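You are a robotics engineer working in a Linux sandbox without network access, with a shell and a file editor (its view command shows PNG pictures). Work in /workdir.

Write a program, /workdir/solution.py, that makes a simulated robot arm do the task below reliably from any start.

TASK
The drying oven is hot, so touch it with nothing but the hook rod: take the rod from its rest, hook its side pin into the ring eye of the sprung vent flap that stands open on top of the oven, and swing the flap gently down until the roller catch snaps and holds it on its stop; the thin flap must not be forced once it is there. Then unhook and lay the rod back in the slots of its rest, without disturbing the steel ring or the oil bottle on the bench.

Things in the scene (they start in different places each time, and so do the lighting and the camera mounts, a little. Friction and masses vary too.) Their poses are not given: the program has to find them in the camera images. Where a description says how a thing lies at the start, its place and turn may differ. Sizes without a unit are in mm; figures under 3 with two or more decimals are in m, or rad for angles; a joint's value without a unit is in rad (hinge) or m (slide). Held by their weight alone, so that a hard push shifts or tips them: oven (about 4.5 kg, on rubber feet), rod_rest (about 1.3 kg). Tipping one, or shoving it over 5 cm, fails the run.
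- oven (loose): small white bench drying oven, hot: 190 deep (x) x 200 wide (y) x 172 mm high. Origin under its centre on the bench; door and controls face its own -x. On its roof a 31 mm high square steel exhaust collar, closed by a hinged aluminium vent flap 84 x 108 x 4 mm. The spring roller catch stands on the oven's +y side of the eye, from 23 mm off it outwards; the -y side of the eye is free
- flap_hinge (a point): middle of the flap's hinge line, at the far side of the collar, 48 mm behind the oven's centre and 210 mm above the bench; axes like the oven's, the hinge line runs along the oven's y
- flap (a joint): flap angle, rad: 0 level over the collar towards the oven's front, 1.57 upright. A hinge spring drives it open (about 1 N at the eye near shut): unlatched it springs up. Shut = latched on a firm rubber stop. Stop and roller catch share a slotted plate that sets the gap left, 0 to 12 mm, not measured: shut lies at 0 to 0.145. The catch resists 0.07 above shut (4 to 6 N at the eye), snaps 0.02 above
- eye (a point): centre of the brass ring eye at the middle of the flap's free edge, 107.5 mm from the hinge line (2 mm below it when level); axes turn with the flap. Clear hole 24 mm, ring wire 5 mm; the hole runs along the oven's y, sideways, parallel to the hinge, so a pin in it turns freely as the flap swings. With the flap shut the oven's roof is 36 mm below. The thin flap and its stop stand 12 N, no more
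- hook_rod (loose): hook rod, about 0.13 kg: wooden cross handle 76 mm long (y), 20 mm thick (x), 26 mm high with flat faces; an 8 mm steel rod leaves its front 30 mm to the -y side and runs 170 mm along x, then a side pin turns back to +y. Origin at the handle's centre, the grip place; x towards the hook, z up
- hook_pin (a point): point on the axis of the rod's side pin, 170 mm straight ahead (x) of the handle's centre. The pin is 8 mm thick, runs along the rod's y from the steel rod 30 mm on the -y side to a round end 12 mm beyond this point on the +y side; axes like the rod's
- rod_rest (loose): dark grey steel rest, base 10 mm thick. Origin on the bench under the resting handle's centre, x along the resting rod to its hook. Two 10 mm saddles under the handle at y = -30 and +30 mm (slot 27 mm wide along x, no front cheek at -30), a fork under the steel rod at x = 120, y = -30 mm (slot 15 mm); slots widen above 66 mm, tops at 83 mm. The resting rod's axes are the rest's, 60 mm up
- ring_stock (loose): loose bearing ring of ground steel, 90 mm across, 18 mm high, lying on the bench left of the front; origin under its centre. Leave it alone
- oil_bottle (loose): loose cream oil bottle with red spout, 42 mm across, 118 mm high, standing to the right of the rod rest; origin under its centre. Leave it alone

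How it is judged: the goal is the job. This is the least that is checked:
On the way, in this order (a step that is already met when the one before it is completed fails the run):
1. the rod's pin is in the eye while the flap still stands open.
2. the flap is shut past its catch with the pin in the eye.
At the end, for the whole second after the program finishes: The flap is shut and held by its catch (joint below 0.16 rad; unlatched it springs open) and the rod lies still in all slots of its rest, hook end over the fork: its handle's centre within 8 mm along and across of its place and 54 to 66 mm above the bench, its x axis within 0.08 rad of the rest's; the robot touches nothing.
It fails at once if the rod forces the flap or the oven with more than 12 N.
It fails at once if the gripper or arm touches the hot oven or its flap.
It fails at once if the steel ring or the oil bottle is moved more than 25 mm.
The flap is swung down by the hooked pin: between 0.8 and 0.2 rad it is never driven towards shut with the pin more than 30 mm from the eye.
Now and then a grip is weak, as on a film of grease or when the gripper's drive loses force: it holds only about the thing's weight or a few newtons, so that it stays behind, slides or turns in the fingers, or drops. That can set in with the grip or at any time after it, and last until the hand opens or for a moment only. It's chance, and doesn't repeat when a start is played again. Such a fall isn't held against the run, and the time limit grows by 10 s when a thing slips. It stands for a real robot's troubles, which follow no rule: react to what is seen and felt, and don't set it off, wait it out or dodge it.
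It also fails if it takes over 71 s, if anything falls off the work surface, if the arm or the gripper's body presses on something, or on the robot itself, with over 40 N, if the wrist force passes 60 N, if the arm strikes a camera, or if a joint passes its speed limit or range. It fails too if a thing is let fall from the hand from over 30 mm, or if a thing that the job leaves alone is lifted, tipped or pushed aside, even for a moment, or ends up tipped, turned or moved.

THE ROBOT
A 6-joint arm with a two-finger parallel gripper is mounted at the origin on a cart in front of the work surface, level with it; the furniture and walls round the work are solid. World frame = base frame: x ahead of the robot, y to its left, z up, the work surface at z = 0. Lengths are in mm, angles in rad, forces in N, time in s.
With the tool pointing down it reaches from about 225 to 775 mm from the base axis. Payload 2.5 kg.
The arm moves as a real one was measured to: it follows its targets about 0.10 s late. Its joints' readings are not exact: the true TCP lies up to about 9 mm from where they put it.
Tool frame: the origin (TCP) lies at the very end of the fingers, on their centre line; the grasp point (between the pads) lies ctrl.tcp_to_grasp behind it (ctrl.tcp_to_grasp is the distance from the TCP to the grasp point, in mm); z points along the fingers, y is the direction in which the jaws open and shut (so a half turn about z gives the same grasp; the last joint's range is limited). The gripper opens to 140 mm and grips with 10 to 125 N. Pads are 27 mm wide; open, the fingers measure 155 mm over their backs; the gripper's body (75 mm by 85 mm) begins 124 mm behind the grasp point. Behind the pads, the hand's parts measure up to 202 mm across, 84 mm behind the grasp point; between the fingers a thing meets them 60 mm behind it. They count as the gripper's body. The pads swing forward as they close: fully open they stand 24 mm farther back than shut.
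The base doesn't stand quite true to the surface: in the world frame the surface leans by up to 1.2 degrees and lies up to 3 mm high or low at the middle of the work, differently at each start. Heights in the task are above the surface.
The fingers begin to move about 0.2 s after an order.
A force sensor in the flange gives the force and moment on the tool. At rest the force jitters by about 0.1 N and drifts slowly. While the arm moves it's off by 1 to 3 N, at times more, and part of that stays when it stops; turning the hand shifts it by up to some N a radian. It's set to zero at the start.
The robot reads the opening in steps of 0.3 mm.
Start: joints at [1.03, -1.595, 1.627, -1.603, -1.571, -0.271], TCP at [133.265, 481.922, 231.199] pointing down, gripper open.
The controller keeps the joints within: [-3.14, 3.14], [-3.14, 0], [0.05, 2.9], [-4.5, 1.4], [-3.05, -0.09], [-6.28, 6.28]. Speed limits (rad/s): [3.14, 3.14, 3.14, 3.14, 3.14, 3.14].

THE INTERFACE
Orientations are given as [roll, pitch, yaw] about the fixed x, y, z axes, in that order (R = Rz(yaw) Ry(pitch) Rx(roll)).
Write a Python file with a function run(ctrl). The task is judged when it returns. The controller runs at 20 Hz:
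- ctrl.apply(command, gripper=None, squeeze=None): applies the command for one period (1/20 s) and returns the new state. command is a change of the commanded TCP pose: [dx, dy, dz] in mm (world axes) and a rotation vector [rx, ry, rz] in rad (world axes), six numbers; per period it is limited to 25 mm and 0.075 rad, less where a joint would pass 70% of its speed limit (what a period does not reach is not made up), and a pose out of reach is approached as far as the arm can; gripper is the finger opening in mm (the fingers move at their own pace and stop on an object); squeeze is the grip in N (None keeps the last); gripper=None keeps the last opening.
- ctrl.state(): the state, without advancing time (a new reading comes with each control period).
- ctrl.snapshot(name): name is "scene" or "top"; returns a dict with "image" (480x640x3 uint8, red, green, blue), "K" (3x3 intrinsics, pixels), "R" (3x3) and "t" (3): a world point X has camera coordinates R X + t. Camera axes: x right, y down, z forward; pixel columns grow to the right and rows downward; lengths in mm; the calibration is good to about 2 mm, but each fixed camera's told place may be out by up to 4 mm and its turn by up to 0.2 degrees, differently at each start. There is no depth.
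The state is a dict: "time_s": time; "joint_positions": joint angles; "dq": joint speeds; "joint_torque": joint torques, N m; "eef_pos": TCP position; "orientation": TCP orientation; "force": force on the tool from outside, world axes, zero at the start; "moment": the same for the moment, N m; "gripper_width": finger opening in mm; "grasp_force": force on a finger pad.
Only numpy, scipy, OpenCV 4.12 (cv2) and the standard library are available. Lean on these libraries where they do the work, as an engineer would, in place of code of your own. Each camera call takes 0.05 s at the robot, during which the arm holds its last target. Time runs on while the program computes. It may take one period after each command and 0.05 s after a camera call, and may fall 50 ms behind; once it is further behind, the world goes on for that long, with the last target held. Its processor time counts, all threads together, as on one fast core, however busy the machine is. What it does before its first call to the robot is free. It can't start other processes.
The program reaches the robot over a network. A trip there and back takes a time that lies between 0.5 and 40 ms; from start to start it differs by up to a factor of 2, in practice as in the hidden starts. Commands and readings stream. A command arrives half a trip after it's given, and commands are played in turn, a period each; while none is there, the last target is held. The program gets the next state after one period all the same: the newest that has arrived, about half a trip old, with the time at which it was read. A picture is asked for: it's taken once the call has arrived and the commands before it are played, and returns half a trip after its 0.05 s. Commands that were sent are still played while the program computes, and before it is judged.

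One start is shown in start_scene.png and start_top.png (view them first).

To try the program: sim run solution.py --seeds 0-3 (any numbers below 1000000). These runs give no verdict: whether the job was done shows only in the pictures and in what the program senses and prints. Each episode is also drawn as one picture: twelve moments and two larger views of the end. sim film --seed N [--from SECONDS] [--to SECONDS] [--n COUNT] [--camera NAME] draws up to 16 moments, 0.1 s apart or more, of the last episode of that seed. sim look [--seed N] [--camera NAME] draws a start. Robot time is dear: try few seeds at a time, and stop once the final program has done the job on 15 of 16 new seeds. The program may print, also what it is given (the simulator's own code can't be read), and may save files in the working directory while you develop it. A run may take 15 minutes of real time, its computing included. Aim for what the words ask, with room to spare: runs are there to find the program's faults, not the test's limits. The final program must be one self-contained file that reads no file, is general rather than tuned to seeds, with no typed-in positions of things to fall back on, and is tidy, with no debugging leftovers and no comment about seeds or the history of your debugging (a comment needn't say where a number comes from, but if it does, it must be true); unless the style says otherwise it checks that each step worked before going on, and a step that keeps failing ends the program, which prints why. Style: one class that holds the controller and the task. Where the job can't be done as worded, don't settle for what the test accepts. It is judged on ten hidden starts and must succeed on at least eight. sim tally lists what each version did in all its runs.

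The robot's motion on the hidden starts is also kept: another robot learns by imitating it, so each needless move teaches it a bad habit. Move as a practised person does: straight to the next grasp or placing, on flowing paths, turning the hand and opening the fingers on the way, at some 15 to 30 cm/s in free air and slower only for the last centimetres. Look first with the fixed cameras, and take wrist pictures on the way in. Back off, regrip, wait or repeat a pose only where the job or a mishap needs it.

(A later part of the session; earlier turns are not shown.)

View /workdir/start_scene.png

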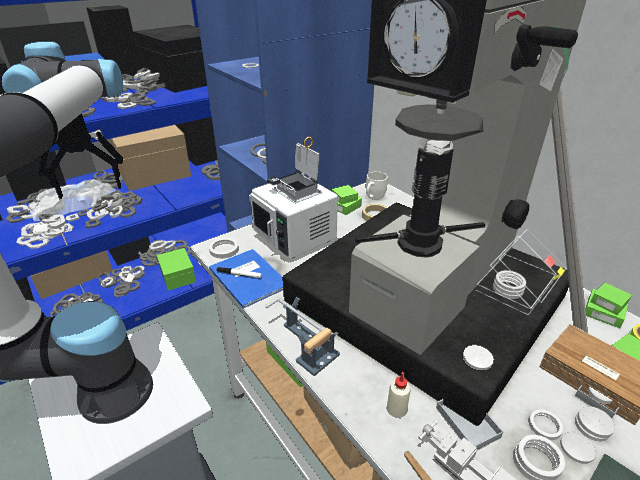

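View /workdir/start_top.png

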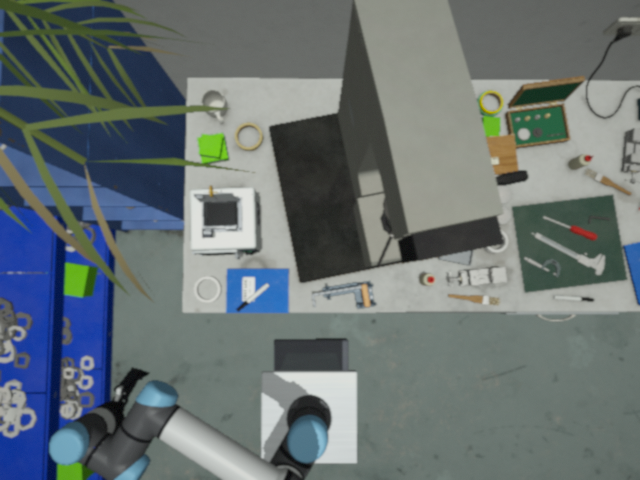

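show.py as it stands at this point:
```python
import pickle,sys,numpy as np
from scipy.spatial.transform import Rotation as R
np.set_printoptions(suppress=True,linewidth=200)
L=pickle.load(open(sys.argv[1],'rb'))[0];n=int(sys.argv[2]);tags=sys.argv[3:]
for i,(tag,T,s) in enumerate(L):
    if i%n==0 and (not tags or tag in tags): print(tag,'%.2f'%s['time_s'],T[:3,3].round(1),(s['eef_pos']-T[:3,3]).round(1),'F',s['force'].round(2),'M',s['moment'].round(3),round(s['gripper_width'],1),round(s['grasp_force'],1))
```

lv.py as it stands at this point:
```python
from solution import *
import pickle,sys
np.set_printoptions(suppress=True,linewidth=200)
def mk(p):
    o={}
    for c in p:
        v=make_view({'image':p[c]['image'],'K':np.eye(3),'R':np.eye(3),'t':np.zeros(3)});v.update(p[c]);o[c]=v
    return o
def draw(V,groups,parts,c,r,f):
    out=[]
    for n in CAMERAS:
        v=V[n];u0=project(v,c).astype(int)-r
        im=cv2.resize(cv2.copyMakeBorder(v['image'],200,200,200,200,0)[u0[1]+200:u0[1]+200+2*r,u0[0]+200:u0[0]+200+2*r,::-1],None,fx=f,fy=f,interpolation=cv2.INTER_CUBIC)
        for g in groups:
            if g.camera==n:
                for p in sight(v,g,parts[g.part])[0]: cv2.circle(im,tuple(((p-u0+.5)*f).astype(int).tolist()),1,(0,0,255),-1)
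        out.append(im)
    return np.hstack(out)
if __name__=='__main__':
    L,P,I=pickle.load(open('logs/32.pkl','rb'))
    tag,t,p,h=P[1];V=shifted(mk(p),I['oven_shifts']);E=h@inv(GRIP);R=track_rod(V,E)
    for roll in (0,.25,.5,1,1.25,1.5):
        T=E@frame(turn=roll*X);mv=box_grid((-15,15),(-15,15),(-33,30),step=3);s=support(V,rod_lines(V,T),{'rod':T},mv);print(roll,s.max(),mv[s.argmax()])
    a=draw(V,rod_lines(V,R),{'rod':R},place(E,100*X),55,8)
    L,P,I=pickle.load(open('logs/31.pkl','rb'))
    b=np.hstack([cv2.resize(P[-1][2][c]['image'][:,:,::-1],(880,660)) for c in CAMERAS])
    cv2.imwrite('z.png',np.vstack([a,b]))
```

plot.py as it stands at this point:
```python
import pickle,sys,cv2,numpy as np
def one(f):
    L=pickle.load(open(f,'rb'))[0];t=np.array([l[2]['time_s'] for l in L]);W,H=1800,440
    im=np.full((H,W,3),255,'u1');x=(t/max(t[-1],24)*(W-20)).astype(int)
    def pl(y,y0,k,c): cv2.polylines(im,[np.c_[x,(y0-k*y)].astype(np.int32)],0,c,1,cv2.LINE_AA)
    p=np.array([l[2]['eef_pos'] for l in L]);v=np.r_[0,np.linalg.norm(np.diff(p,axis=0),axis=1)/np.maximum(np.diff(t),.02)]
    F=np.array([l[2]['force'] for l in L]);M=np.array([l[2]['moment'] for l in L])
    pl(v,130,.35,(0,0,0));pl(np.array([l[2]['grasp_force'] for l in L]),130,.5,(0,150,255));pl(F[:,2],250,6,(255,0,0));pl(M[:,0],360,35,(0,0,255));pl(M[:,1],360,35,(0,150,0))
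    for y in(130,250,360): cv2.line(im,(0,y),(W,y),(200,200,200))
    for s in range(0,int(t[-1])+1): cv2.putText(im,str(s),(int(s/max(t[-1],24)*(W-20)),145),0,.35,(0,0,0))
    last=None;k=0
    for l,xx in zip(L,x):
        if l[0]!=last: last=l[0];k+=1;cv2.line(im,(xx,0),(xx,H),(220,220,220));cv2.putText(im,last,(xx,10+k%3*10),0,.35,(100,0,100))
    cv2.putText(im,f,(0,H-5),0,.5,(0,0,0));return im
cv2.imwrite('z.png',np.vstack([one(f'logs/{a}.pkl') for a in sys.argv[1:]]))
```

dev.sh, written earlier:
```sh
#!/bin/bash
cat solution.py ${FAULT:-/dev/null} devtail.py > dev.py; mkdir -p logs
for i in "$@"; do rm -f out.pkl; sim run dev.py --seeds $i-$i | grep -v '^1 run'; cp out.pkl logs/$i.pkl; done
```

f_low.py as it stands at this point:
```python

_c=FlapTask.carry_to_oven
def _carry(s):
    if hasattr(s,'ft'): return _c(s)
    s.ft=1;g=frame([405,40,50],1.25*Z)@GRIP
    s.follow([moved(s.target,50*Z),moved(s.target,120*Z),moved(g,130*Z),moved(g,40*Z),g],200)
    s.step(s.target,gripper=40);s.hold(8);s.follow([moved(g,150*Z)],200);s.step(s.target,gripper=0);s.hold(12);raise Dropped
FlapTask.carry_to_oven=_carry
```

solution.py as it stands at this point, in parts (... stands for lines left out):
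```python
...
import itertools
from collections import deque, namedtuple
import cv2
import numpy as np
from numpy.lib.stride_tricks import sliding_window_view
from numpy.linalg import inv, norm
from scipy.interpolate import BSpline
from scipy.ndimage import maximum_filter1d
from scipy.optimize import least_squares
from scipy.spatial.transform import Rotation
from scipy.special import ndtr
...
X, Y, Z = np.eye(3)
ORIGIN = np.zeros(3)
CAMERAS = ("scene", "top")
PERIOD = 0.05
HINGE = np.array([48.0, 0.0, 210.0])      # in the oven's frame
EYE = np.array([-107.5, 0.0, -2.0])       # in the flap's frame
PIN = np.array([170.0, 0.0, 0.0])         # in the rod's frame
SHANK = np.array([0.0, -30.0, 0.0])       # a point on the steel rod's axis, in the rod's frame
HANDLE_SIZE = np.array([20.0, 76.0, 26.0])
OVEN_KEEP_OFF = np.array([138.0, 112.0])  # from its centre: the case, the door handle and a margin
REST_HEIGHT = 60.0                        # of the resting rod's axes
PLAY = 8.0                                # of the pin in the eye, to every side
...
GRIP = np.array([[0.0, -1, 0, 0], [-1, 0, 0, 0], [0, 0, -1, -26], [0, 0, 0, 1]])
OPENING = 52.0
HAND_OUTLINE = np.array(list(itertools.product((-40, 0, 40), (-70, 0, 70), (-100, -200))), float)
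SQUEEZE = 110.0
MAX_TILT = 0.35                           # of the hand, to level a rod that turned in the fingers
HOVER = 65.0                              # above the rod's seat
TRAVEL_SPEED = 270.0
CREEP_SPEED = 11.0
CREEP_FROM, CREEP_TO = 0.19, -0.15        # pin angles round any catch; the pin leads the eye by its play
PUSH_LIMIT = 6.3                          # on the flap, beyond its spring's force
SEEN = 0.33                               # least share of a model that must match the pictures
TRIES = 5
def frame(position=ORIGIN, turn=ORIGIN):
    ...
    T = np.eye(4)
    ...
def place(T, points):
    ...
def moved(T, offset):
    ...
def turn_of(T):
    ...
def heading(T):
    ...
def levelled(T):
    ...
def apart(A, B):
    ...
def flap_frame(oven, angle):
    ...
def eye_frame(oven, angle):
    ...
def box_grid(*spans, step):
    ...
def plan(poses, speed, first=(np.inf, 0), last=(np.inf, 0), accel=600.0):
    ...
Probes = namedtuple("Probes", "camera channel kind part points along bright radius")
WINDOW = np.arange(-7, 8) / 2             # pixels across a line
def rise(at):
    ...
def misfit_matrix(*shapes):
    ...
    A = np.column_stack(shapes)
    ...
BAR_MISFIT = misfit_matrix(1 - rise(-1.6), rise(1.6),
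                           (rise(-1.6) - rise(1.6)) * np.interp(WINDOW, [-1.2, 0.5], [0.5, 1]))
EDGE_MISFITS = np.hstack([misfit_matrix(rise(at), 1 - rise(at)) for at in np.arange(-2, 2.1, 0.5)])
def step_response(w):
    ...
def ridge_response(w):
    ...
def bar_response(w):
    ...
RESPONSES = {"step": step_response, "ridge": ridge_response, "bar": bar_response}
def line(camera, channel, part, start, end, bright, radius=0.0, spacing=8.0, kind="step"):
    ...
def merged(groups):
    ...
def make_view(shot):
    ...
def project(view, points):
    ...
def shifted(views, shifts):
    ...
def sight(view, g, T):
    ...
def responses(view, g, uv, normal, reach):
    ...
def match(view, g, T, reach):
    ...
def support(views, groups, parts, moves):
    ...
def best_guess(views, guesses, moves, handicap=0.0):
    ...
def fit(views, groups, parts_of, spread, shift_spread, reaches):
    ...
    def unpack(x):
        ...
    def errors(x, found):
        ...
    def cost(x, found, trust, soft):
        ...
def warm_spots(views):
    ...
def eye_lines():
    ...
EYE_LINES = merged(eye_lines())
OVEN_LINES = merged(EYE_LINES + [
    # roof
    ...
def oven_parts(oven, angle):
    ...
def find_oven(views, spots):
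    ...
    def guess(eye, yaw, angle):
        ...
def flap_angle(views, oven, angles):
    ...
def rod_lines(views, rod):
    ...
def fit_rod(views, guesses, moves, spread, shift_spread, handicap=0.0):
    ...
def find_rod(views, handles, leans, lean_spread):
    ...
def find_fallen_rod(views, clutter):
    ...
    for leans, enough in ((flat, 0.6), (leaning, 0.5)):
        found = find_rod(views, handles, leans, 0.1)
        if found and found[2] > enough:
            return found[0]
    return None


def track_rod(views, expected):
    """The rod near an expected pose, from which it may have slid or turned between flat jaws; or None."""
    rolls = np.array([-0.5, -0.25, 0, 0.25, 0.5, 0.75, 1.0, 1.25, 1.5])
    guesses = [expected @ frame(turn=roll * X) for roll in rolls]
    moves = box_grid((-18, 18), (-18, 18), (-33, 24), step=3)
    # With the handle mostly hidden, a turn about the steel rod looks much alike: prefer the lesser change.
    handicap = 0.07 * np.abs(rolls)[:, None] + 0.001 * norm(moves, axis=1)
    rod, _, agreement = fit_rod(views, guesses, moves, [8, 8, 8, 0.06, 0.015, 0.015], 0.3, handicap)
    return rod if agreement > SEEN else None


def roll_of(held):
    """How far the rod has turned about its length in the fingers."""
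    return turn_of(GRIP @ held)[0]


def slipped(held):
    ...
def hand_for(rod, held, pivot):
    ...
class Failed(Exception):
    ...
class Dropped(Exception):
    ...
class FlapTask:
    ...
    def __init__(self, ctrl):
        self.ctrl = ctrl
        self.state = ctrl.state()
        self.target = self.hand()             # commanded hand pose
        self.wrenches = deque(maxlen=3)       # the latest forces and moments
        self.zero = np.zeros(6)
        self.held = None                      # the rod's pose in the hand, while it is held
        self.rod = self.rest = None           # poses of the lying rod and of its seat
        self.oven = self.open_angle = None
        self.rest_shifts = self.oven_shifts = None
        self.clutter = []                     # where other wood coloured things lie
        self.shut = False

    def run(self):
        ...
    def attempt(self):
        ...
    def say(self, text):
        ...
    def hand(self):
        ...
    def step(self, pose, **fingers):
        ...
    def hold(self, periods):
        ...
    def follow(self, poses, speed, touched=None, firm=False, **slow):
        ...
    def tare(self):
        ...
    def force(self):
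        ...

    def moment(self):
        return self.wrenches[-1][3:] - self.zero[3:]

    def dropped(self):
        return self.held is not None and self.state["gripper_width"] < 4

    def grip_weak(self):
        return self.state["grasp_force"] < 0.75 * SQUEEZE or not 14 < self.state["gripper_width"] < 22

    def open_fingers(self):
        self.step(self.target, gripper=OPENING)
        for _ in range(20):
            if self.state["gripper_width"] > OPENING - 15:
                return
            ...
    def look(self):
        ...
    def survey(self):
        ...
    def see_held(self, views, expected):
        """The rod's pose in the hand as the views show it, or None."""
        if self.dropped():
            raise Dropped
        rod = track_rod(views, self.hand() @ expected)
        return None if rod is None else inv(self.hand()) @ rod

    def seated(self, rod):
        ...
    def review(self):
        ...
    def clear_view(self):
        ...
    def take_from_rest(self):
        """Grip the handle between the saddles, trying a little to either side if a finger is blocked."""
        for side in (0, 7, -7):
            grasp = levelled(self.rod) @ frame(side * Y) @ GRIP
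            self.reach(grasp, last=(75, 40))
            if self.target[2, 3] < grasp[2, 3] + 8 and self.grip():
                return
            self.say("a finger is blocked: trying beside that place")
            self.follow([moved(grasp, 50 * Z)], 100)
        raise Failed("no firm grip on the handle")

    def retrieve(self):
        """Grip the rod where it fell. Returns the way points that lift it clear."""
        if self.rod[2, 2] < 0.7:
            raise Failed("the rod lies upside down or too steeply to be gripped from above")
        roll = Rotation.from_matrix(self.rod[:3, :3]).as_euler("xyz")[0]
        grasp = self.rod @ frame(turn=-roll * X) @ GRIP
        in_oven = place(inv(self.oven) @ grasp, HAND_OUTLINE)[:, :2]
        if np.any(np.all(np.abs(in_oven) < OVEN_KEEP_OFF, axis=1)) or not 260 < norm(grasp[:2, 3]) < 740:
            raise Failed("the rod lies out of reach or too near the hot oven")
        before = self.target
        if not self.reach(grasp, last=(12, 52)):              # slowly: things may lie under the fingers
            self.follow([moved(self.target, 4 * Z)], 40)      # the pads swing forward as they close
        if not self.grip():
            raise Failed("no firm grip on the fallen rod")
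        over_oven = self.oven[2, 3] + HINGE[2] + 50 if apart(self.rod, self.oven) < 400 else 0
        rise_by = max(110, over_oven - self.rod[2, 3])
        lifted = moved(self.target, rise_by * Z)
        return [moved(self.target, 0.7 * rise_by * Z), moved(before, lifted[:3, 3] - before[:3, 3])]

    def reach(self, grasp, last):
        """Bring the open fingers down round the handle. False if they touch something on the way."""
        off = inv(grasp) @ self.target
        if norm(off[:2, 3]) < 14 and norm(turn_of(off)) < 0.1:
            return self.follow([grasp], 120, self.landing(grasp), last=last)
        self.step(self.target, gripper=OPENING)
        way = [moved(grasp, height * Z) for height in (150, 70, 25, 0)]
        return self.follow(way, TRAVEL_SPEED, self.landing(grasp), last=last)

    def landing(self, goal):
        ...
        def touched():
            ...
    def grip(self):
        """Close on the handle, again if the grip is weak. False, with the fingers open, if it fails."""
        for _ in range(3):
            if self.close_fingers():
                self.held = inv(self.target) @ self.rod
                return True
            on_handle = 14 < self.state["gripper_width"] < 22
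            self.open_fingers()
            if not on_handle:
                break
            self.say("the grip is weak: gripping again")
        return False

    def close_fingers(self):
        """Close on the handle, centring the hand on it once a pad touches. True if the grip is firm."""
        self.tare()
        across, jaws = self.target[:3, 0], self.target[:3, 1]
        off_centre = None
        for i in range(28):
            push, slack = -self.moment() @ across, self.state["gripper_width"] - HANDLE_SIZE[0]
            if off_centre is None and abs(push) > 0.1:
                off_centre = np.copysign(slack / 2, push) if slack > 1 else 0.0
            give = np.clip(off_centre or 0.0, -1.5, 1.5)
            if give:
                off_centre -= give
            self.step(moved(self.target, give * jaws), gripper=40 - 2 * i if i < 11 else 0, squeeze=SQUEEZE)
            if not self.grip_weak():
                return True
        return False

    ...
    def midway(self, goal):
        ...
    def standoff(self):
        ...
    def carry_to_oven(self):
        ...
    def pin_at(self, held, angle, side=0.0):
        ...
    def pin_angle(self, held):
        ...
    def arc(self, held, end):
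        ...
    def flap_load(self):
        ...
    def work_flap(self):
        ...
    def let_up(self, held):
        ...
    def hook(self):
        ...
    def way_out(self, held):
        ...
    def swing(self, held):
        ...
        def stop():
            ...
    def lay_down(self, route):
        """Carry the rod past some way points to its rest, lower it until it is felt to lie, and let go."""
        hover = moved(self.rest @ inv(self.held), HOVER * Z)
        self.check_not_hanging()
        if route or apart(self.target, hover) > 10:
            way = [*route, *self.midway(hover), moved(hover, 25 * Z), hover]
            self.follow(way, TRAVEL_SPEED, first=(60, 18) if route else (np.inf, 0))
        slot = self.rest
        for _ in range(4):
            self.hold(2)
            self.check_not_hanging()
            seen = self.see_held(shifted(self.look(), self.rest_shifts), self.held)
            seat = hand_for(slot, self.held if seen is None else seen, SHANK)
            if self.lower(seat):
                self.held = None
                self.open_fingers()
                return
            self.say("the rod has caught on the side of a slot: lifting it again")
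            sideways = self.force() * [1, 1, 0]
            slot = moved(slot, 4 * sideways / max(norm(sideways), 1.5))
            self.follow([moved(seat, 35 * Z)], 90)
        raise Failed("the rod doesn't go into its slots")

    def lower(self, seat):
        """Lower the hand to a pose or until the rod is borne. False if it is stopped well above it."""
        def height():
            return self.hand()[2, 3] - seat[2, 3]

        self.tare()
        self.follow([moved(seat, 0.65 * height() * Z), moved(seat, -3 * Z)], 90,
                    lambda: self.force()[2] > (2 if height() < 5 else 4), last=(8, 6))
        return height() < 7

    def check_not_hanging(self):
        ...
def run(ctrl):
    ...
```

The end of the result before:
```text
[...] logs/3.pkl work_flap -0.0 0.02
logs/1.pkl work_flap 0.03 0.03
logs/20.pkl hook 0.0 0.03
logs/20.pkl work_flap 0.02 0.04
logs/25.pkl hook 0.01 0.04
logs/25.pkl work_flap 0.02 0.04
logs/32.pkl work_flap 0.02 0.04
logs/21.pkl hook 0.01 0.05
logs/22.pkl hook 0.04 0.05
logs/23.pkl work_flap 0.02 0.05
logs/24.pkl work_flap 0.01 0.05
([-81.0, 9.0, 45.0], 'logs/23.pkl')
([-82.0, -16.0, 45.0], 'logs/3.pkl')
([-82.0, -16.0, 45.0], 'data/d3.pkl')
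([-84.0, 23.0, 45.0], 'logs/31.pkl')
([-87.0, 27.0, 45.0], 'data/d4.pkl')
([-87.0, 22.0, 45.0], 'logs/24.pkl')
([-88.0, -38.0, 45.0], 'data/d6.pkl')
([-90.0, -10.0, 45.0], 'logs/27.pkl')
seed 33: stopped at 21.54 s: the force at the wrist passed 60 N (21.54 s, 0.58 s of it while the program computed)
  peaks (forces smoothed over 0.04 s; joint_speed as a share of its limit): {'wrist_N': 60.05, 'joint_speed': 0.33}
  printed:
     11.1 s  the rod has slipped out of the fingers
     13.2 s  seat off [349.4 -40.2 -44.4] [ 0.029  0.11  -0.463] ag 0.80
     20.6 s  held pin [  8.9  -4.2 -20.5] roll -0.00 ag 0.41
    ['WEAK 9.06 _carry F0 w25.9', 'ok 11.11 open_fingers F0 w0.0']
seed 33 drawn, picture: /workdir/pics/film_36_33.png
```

```bash
cd /workdir; python3 show.py logs/33.pkl 2 | awk '$2>15.2 && ($2<18 || $2>20.2)'; cat > t7.py <<'E'
from lv import *
L,P,I=pickle.load(open('logs/33.pkl','rb'))
tag,t,p,h=P[-1];V=shifted(mk(p),I['rest_shifts']);E=h@inv(GRIP)@frame([0,0,-22]);R=track_rod(V,E)
a=draw(V,rod_lines(V,R),{'rod':R},place(E,50*X),55,8)
L,P,I=pickle.load(open('logs/23.pkl','rb'))
tag,t,p,h=P[-1];V=mk(p)
cv2.imwrite('z.png',a)
E
python3 t7.py; sim film --seed 23 --from 4.5 --to 6 --n 4
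```

View /workdir/z.png

```text
reach 15.21 [400.1  37.1  31.3] [ 0.  -0.   1.2] F [2.44 0.28 0.3 ] M [ 0.198 -0.075  0.016] 51.9 0.0
reach 15.31 [400.1  37.1  30.1] [0.  0.  1.2] F [2.22 0.31 0.15] M [ 0.199 -0.077  0.02 ] 51.9 0.0
reach 15.41 [400.1  37.1  28.9] [0.  0.  1.2] F [2.62 0.24 0.06] M [ 0.201 -0.08   0.015] 51.9 0.0
reach 15.51 [400.1  37.1  27.7] [0.  0.  1.2] F [ 2.57  0.01 -0.2 ] M [ 0.209 -0.084  0.021] 51.9 0.0
reach 15.61 [400.1  37.1  26.5] [0.  0.  1.2] F [ 2.36  0.16 -0.02] M [ 0.199 -0.074  0.022] 51.9 0.0
reach 15.71 [400.1  37.1  25.3] [0.  0.  1.2] F [ 2.71  0.16 -0.05] M [ 0.196 -0.086  0.022] 51.9 0.0
reach 15.81 [400.1  37.1  24.1] [0.  0.  1.2] F [ 2.37  0.04 -0.33] M [ 0.196 -0.069  0.023] 51.9 0.0
reach 15.91 [400.1  37.1  22.9] [-0.   0.   1.2] F [ 2.58  0.23 -0.12] M [ 0.196 -0.072  0.021] 51.9 0.0
reach 16.01 [400.1  37.1  21.7] [0.  0.  1.2] F [2.68 0.44 0.29] M [ 0.205 -0.076  0.011] 51.9 0.0
reach 16.11 [400.1  37.1  20.5] [-0.   0.   1.2] F [ 2.32  0.27 -0.4 ] M [ 0.196 -0.073  0.014] 51.9 0.0
reach 16.21 [400.1  37.1  19.3] [0.  0.  1.2] F [ 2.2  -0.01  0.25] M [ 0.198 -0.086  0.01 ] 51.9 0.0
reach 16.31 [400.1  37.1  18.1] [0.2 0.  1.4] F [-1.16  1.03 14.16] M [ 0.515  1.497 -0.019] 51.9 7.0
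retrieve 16.41 [400.3  37.1  20.7] [ 0.1  0.  -1.2] F [-2.31  0.84 11.32] M [ 0.365  1.703 -0.027] 51.9 5.8
retrieve 16.51 [400.3  37.1  23.1] [-0.   0.  -2.1] F [ 2.49 -0.   -0.45] M [ 0.199 -0.079  0.018] 51.9 0.0
retrieve 16.61 [400.3  37.1  23.5] [ 0.1 -0.  -0.6] F [ 2.72  0.26 -0.09] M [ 0.196 -0.084  0.015] 51.9 0.0
close_fingers 16.71 [400.3  37.1  23.5] [ 0.  0. -0.] F [ 2.81  0.72 -0.34] M [ 0.204 -0.077  0.012] 51.9 0.0
close_fingers 16.81 [400.3  37.1  23.5] [0. 0. 0.] F [ 2.71  0.28 -0.61] M [ 0.199 -0.078  0.013] 51.9 0.0
close_fingers 16.91 [400.3  37.1  23.5] [0. 0. 0.] F [ 2.35  0.52 -0.5 ] M [ 0.205 -0.082  0.021] 38.2 0.0
close_fingers 17.01 [400.3  37.1  23.5] [0. 0. 0.] F [ 2.54  0.36 -0.55] M [ 0.208 -0.074  0.016] 34.2 0.0
close_fingers 17.11 [400.3  37.1  23.5] [0. 0. 0.] F [ 2.67  0.37 -0.48] M [ 0.196 -0.073  0.026] 30.2 0.0
close_fingers 17.21 [400.3  37.1  23.5] [0. 0. 0.] F [ 2.69  0.16 -0.46] M [ 0.202 -0.08   0.01 ] 26.2 0.0
close_fingers 17.31 [400.3  37.1  23.5] [0.  0.1 0. ] F [ 2.35  0.45 -0.78] M [ 0.17  -0.089  0.014] 22.2 0.1
close_fingers 17.41 [400.3  37.1  23.5] [ 0.2 -0.1  0.3] F [-2.49  0.8  18.44] M [ 0.003  1.919 -0.089] 14.5 88.1
lay_down 17.51 [400.3  37.1  26.9] [ 0.3 -0.1 -2.3] F [ 3.01  0.16 -0.71] M [ 0.156 -0.288  0.007] 13.1 106.4
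lay_down 17.61 [400.3  37.1  32.1] [-0.2  0.1 -4.8] F [ 2.58 -0.12 -2.51] M [ 0.231 -0.075  0.018] 13.1 106.2
lay_down 17.71 [400.3  37.1  38.1] [-0.2  0.  -5.8] F [ 2.28 -0.07 -2.61] M [ 0.228 -0.065  0.012] 13.1 106.2
lay_down 17.81 [400.3  37.1  45.4] [-0.1  0.  -6.9] F [ 2.52 -0.01 -2.18] M [ 0.227 -0.066  0.014] 13.1 106.2
lay_down 17.91 [400.3  37.1  57.1] [ -0.2   0.  -10.9] F [ 2.32 -0.13 -2.74] M [ 0.24  -0.068  0.006] 13.1 106.2
lay_down 20.21 [ 428.1 -314.4  135.4] [-0.4  3.4  5. ] F [ 1.87 -0.44 -1.79] M [-0.227 -0.001  0.021] 13.1 106.2
lay_down 20.31 [ 428.1 -314.6  134.2] [-0.2  0.7  1.4] F [ 1.7  -0.03 -1.97] M [-0.133 -0.005  0.012] 13.1 106.2
lay_down 20.41 [ 428.1 -314.6  134.2] [-0.1  0.2 -0. ] F [ 1.77 -0.1  -1.69] M [-0.083  0.008  0.015] 13.1 106.2
lower 20.69 [ 428.  -314.9  132.9] [0.1 0.3 1.1] F [ 1.45  0.03 -1.13] M [-0.055  0.006  0.021] 13.1 106.2
lower 20.79 [ 427.5 -315.8  127.3] [0.5 0.8 4.9] F [ 1.41  0.42 -0.77] M [-0.048  0.001  0.017] 13.1 106.2
lower 20.89 [ 426.8 -317.   118.6] [0.6 1.  7.9] F [ 2.2  -0.1  -0.73] M [-0.069  0.011  0.021] 13.1 106.2
lower 20.99 [ 426.3 -317.9  109.7] [0.5 0.9 8.4] F [ 1.42  0.12 -1.56] M [-0.064  0.008  0.014] 13.1 106.2
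lower 21.09 [ 426.  -318.6  100.7] [0.4 0.7 8.5] F [ 1.57  0.25 -1.08] M [-0.058  0.005  0.019] 13.1 106.2
lower 21.19 [ 425.7 -319.1   91.7] [0.2 0.6 8.5] F [ 1.79  0.43 -1.83] M [-0.046  0.007  0.014] 13.1 106.2
lower 21.29 [ 425.5 -319.5   82.8] [0.2 0.4 8.5] F [ 1.71  0.09 -1.77] M [-0.049  0.015  0.009] 13.1 106.2
lower 21.39 [ 425.3 -319.8   73.8] [0.1 0.3 8.5] F [ 1.95 -0.19 -1.29] M [-0.027  0.014  0.018] 13.1 106.2
lower 21.49 [ 425.2 -319.9   64.9] [0.1 0.5 8.3] F [ 3.86  8.22 27.15] M [ 2.327  0.049 -0.105] 13.1 109.8
picture: /workdir/pics/part_2_23.png
```

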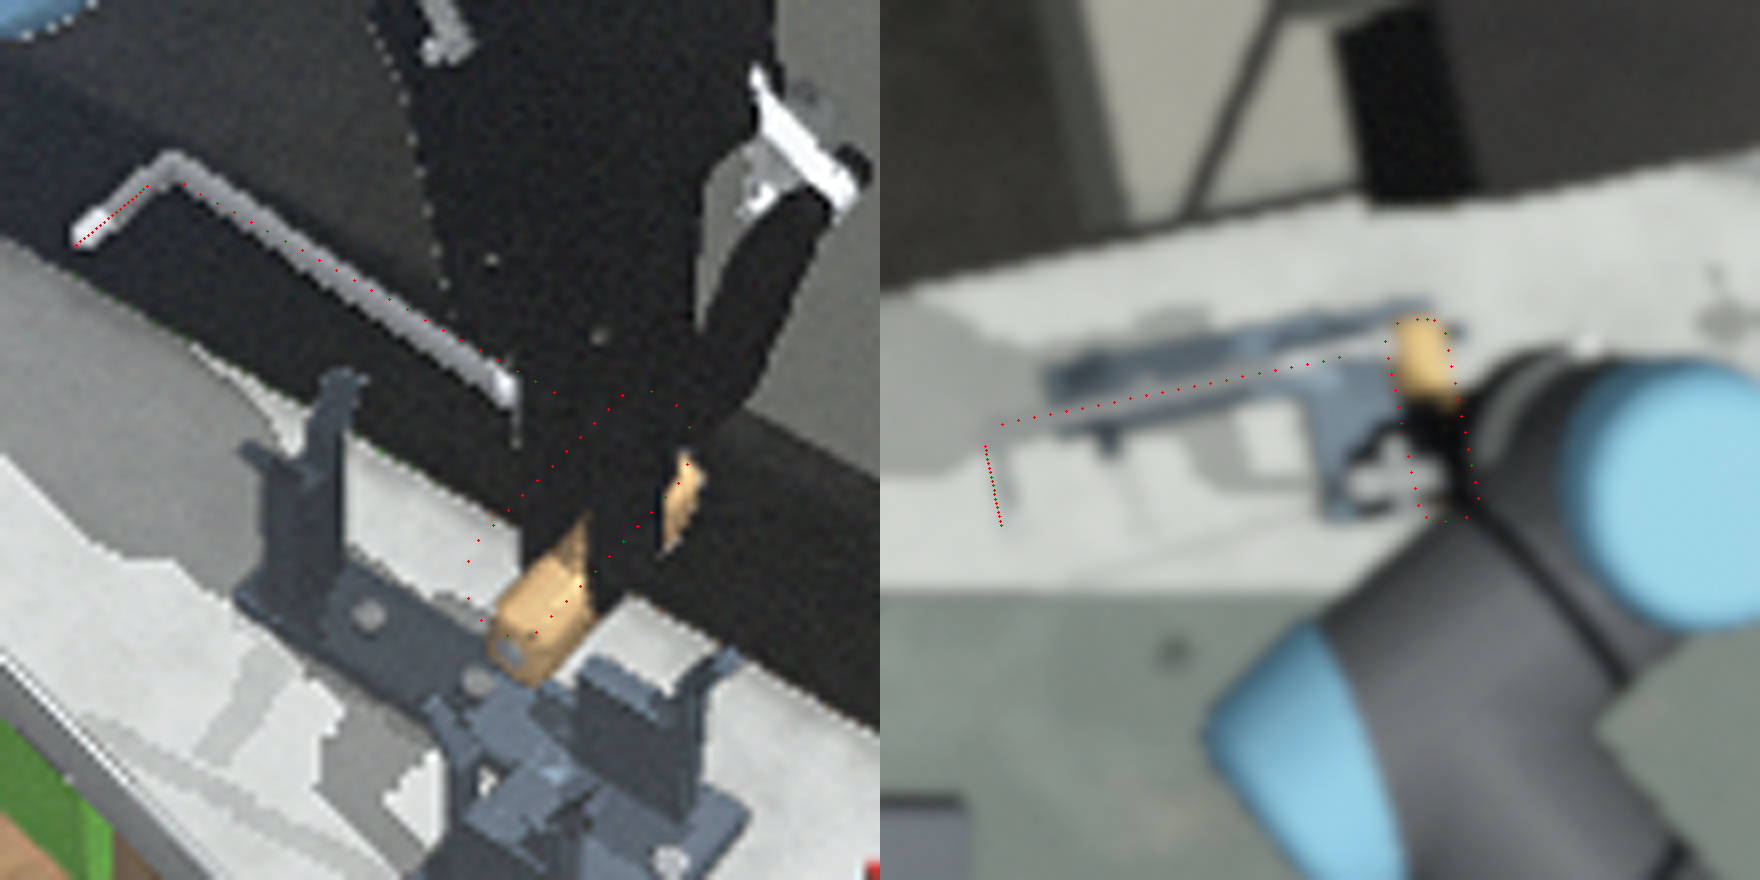

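```bash
cd /workdir; python3 - <<'E'
s=open('solution.py').read()
def rep(a,b):
    global s
    assert s.count(a)==1,a
    s=s.replace(a,b)
def block(a,b,new):
    global s
    i=s.index(a);j=s.index(b,i);s=s[:i]+new+s[j:]
block('def track_rod(','def roll_of(','''def track_rod(views, expected, flat=True):
    """The rod near an expected pose, or None. Between `flat` jaws it can slide and roll, but not pitch."""
    rolls = (-0.5, -0.25, 0, 0.25, 0.5, 0.75, 1.0, 1.25, 1.5)
    turns = np.array(list(itertools.product(rolls, [0] if flat else np.arange(-0.3, 0.31, 0.06), [0])))
    guesses = [expected @ frame(turn=turn * Y) @ frame(turn=turn * X) for turn in turns]
    moves = box_grid((-18, 18), (-18, 18), (-33, 24), step=3)
    # With the handle mostly hidden, a turn about the steel rod looks much alike: prefer the lesser change.
    handicap = 0.07 * np.abs(turns[:, :1]) + 0.001 * norm(moves, axis=1)
    spread = [8, 8, 8, 0.06, 0.015 if flat else 0.06, 0.015]
    rod, _, agreement = fit_rod(views, guesses, moves, spread, 0.3, handicap)
    return rod if agreement > SEEN else None


''')
rep('rod = track_rod(views, self.hand() @ expected)','rod = track_rod(views, self.hand() @ expected, self.jaws_flat())')
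rep('''    def grip_weak(self):
        return self.state["grasp_force"] < 0.75 * SQUEEZE or not 14 < self.state["gripper_width"] < 22
''','''    def jaws_flat(self):
        """Whether the opening is that of pads lying on the handle's faces; they yield a little."""
        return -4 < self.state["gripper_width"] - HANDLE_SIZE[0] < 2

    def grip_weak(self):
        return self.state["grasp_force"] < 0.75 * SQUEEZE or not self.jaws_flat()
''')
rep('''            on_handle = 14 < self.state["gripper_width"] < 22
''','''            on_handle = self.jaws_flat()
''')
rep('''            if not self.grip_weak():
                return True
        return False
''','''            if self.state["grasp_force"] > 0.85 * SQUEEZE:
                return -10 < self.state["gripper_width"] - HANDLE_SIZE[0] < 2
        return False
''')
rep('''            if self.lower(seat):''','''            sure = seen is not None and not self.grip_weak() and norm(seen[:3, 3] - self.held[:3, 3]) < 14
            if self.lower(seat, sure):''')
rep('def lower(self, seat):','def lower(self, seat, sure):')
rep('''        """Lower the hand to a pose or until the rod is borne. False if it is stopped well above it."""''','''        """Lower the hand to a pose or until the rod is borne. False if it is stopped well above it.

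        Unless it is `sure` how the rod sits in the fingers, it feels its way from the slots' tops on.
        """''')
rep('last=(8, 6))','last=(8, 6) if sure else (13, 32))')
rep('''            grasp = levelled(self.rod) @ frame(side * Y) @ GRIP
            self.reach(grasp, last=(75, 40))
            if self.target[2, 3] < grasp[2, 3] + 8 and self.grip():
                return
''','''            grasp = moved(levelled(self.rod) @ frame(side * Y) @ GRIP, self.aim)
            self.reach(grasp, OPENING, last=(75, 40))
            if self.target[2, 3] < grasp[2, 3] + 8 and self.grip():
                self.aim = self.aim + (self.target[:3, 3] - grasp[:3, 3]) * [1, 1, 0]
                return
''')
rep('grasp = self.rod @ frame(turn=-roll * X) @ GRIP','grasp = moved(self.rod @ frame(turn=-roll * X) @ GRIP, self.aim)')
rep('if not self.reach(grasp, last=(12, 52)):              # slowly: things may lie under the fingers','if not self.reach(grasp, OPENING - 12, last=(12, 52)):      # slowly: things may lie under the fingers')
rep('self.follow([moved(self.target, 4 * Z)], 40)      # the pads','self.follow([moved(self.target, 3 * Z)], 40)            # the pads')
rep('def reach(self, grasp, last):','def reach(self, grasp, opening, last):')
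rep('''        if norm(off[:2, 3]) < 14 and norm(turn_of(off)) < 0.1:
            return self.follow([grasp], 120, self.landing(grasp), last=last)
        self.step(self.target, gripper=OPENING)
        way = [moved(grasp, height * Z) for height in (150, 70, 25, 0)]
''','''        in_line = norm(off[:2, 3]) < 14 and norm(turn_of(off)) < 0.1
        way = [grasp] if in_line else [moved(grasp, height * Z) for height in (150, 70, 25, 0)]
        self.step(self.target, gripper=opening)
''')
rep('''        self.clutter = []  ''','''        self.aim = ORIGIN                     # what the hand had to move to centre itself on the handle
        self.clutter = []  ''')
open('solution.py','w').write(s)
E
FAULT=f_low.py ./dev.sh 33; sed -i 's/frame(\[405,40,50\],1.25/frame([410,170,70],1.9/' f_low.py; FAULT=f_low.py ./dev.sh 34
```

View /workdir/pics/part_2_23.png

```text
seed 33: ran (26.67 s, 0.62 s of it while the program computed)
  peaks (forces smoothed over 0.04 s; joint_speed as a share of its limit): {'wrist_N': 8.74, 'joint_speed': 0.49}
  printed:
      6.5 s  the rod has slipped out of the fingers
      7.3 s  seat off [ 3.9 -0.4  0.6] [0.008 0.    0.001] ag 0.63
      7.3 s  seat off [ 3.9 -0.4  0.6] [0.008 0.    0.001] ag 0.63
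     13.0 s  held pin [0.6 3.  0.8] roll 0.00 ag 0.67
     14.8 s  held pin [-0.5  2.5 -0.1] roll -0.00 ag 0.55
     22.6 s  held pin [3.1 1.6 0.2] roll 0.03 ag 0.50
     25.3 s  seat off [ 0.8 -0.1  0.9] [ 0.015 -0.    -0.001] ag 0.55
     25.3 s  seat off [ 0.8 -0.1  0.9] [ 0.015 -0.    -0.001] ag 0.55
     25.3 s  done: the flap is shut and the rod lies in its rest
    ['WEAK 5.92 _carry F44 w19.1', 'ok 6.52 open_fingers F0 w0.0']
seed 33 drawn, picture: /workdir/pics/film_37_33.png
seed 34: ran (52.58 s, 9.03 s of it while the program computed)
  peaks (forces smoothed over 0.04 s; joint_speed as a share of its limit): {'wrist_N': 11.67, 'joint_speed': 0.47}
  printed:
     11.4 s  the rod has slipped out of the fingers
     17.2 s  seat off [ 436.1 -127.3  -22. ] [0.329 0.182 0.256] ag 0.54
     29.9 s  held pin [  2.5  -1.8 -20.3] roll 0.32 ag 0.48
     33.7 s  seat off [4.3 2.9 0.4] [ 0.01  -0.002 -0.034] ag 0.61
     33.7 s  seat off [4.3 2.9 0.4] [ 0.01  -0.002 -0.034] ag 0.61
     39.7 s  held pin [-3.6 -2.6 -7.4] roll -0.01 ag 0.60
     41.5 s  held pin [-4.3 -3.5 -7.9] roll -0.01 ag 0.56
     48.6 s  held pin [ 1.3  3.5 -0.3] roll 0.00 ag 0.55
     51.2 s  seat off [ 2.1 -0.2 -0.4] [-0.001 -0.003 -0.001] ag 0.63
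     51.2 s  seat off [ 2.1 -0.2 -0.4] [-0.001 -0.003 -0.001] ag 0.63
     51.2 s  done: the flap is shut and the rod lies in its rest
    ['WEAK 9.36 _carry F0 w25.1', 'ok 11.41 open_fingers F0 w0.0']
seed 34 drawn, picture: /workdir/pics/film_38_34.png
```

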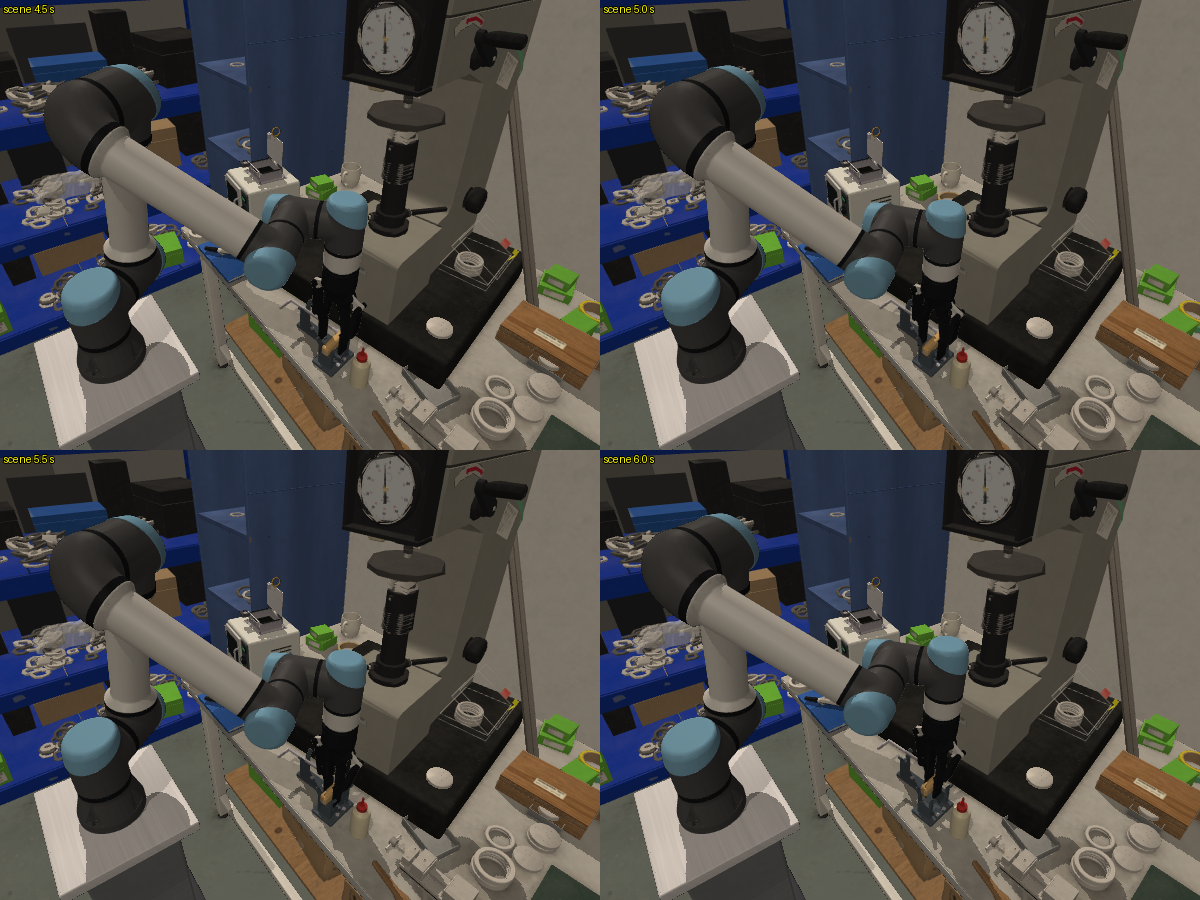

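```bash
cd /workdir; cat > f_a.py <<'E'

def FAULT(s,k):
    if not hasattr(s,'ft') and s.held is not None and s.target[1,3]>150 and s.state['time_s']>10.5 and s.target[2,3]<260: s.ft=1;return dict(squeeze=10)
    return k
E
cat > f_b.py <<'E'

def FAULT(s,k):
    if not hasattr(s,'ft') and s.held is not None and s.target[1,3]>150 and s.state['time_s']>11 and s.target[2,3]<220 and s.flap_load()>.65: s.ft=1;return dict(squeeze=10)
    return k
E
cat > f_c.py <<'E'

_sh=FlapTask.see_held
def _see(s,v,e):
    h=_sh(s,v,e)
    if not hasattr(s,'ft') and s.target[1,3]>100: s.ft=1;h=h@frame([0,0,-13])
    return h
FlapTask.see_held=_see
E
cat > f_d.py <<'E'

_c=FlapTask.carry_to_oven
def _carry(s):
    if not hasattr(s,'ft'):
        s.ft=1;g=s.target;s.open_fingers();s.follow([s.rod@frame(turn=-.42*X)@inv(s.rod)@g],60);s.hold(3);s.close_fingers();s.hold(3)
    return _c(s)
FlapTask.carry_to_oven=_carry
E
FAULT=f_a.py ./dev.sh 35;FAULT=f_b.py ./dev.sh 36;FAULT=f_c.py ./dev.sh 37;FAULT=f_d.py ./dev.sh 38; python3 plot.py 35 36 37 38
```

View /workdir/z.png

```text
seed 35: ran (37.93 s, 0.91 s of it while the program computed)
  peaks (forces smoothed over 0.04 s; joint_speed as a share of its limit): {'wrist_N': 18.37, 'joint_speed': 0.47}
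  printed:
      8.7 s  held pin [ 0.7  1.8 -4.2] roll -0.01 ag 0.60
     10.5 s  held pin [-0.   1.4 -5.2] roll -0.01 ag 0.55
     11.8 s  held pin [ 1.6  2.4 -3.7] roll 0.00 ag 0.43
     11.8 s  the flap has not latched: letting it up to grip the rod again
     16.4 s  held pin [1.3 1.5 1.5] roll 0.01 ag 0.45
     19.8 s  seat off [ 0.5  0.5 -0.4] [ 0.013 -0.006 -0.   ] ag 0.53
     19.8 s  seat off [ 0.5  0.5 -0.4] [ 0.013 -0.006 -0.   ] ag 0.53
     24.2 s  held pin [ 0.8  1.6 -3.6] roll 0.02 ag 0.57
     25.9 s  held pin [ 0.1  1.1 -5. ] roll -0.00 ag 0.50
     33.8 s  held pin [1.6 1.  1.9] roll 0.02 ag 0.45
     36.5 s  seat off [ 0.6  0.4 -0.5] [ 0.006 -0.006  0.   ] ag 0.63
     36.5 s  seat off [ 0.6  0.4 -0.5] [ 0.006 -0.006  0.   ] ag 0.63
     36.5 s  done: the flap is shut and the rod lies in its rest
    ['WEAK 11.35 swing F68 w18.5', 'ok 19.42 open_fingers F69 w18.5']
seed 35 drawn, picture: /workdir/pics/film_39_35.png
seed 36: ran (27.44 s, 0.67 s of it while the program computed)
  peaks (forces smoothed over 0.04 s; joint_speed as a share of its limit): {'wrist_N': 13.35, 'joint_speed': 0.48}
  printed:
      5.6 s  the grip has gone weak: back to the rest to grip again
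      5.8 s  held pin [ 2.1  1.2 -1.1] roll 0.01 ag 0.52
      8.4 s  seat off [0.1 0.3 0.3] [ 0.012 -0.     0.003] ag 0.47
      8.4 s  seat off [0.1 0.3 0.3] [ 0.012 -0.     0.003] ag 0.47
     12.7 s  held pin [-2.3 -4.1 -8.9] roll 0.00 ag 0.61
     14.5 s  held pin [ -2.8  -4.2 -10. ] roll -0.00 ag 0.61
     21.8 s  held pin [ 1.8  0.7 -1.6] roll 0.01 ag 0.51
     26.0 s  seat off [ 1.1  0.2 -0.9] [-0.015 -0.001  0.001] ag 0.60
     26.0 s  seat off [ 1.1  0.2 -0.9] [-0.015 -0.001  0.001] ag 0.60
     26.0 s  done: the flap is shut and the rod lies in its rest
    ['WEAK 5.41 carry_to_oven F37 w18.8', 'ok 7.99 open_fingers F27 w19.1', 'WEAK 17.82 swing F65 w18.0', 'ok 24.82 open_fingers F65 w18.0']
seed 36 drawn, picture: /workdir/pics/film_40_36.png
seed 37: ran (24.88 s, 0.64 s of it while the program computed)
  peaks (forces smoothed over 0.04 s; joint_speed as a share of its limit): {'wrist_N': 7.29, 'joint_speed': 0.49}
  printed:
      9.1 s  held pin [  2.9   8.5 -15.9] roll -0.02 ag 0.58
     10.3 s  the pin is not in the eye: backing out
     11.6 s  held pin [ 3.4  8.7 -3.1] roll -0.01 ag 0.61
     13.4 s  held pin [ 2.6  8.6 -4. ] roll -0.01 ag 0.55
     20.9 s  held pin [5.1 1.4 0.6] roll 0.03 ag 0.54
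     23.5 s  seat off [1.3 0.  0.4] [0.005 0.002 0.002] ag 0.72
     23.5 s  seat off [1.3 0.  0.4] [0.005 0.002 0.002] ag 0.72
     23.5 s  done: the flap is shut and the rod lies in its rest
    []
seed 37 drawn, picture: /workdir/pics/film_41_37.png
seed 38: stopped at 9.05 s: the arm or the gripper's body pressed on something with over 40 N (gripper body on rod_rest_c7) (9.05 s, 0.37 s of it while the program computed)
  peaks (forces smoothed over 0.04 s; joint_speed as a share of its limit): {'wrist_N': 36.78, 'joint_speed': 0.31}
  printed:
    ['WEAK 6.08 _carry F0 w51.0', 'ok 8.38 close_fingers F0 w52.2', 'WEAK 8.97 _carry F91 w26.5', 'ok 9.03 _carry F109 w25.4']
seed 38 drawn, picture: /workdir/pics/film_42_38.png
```

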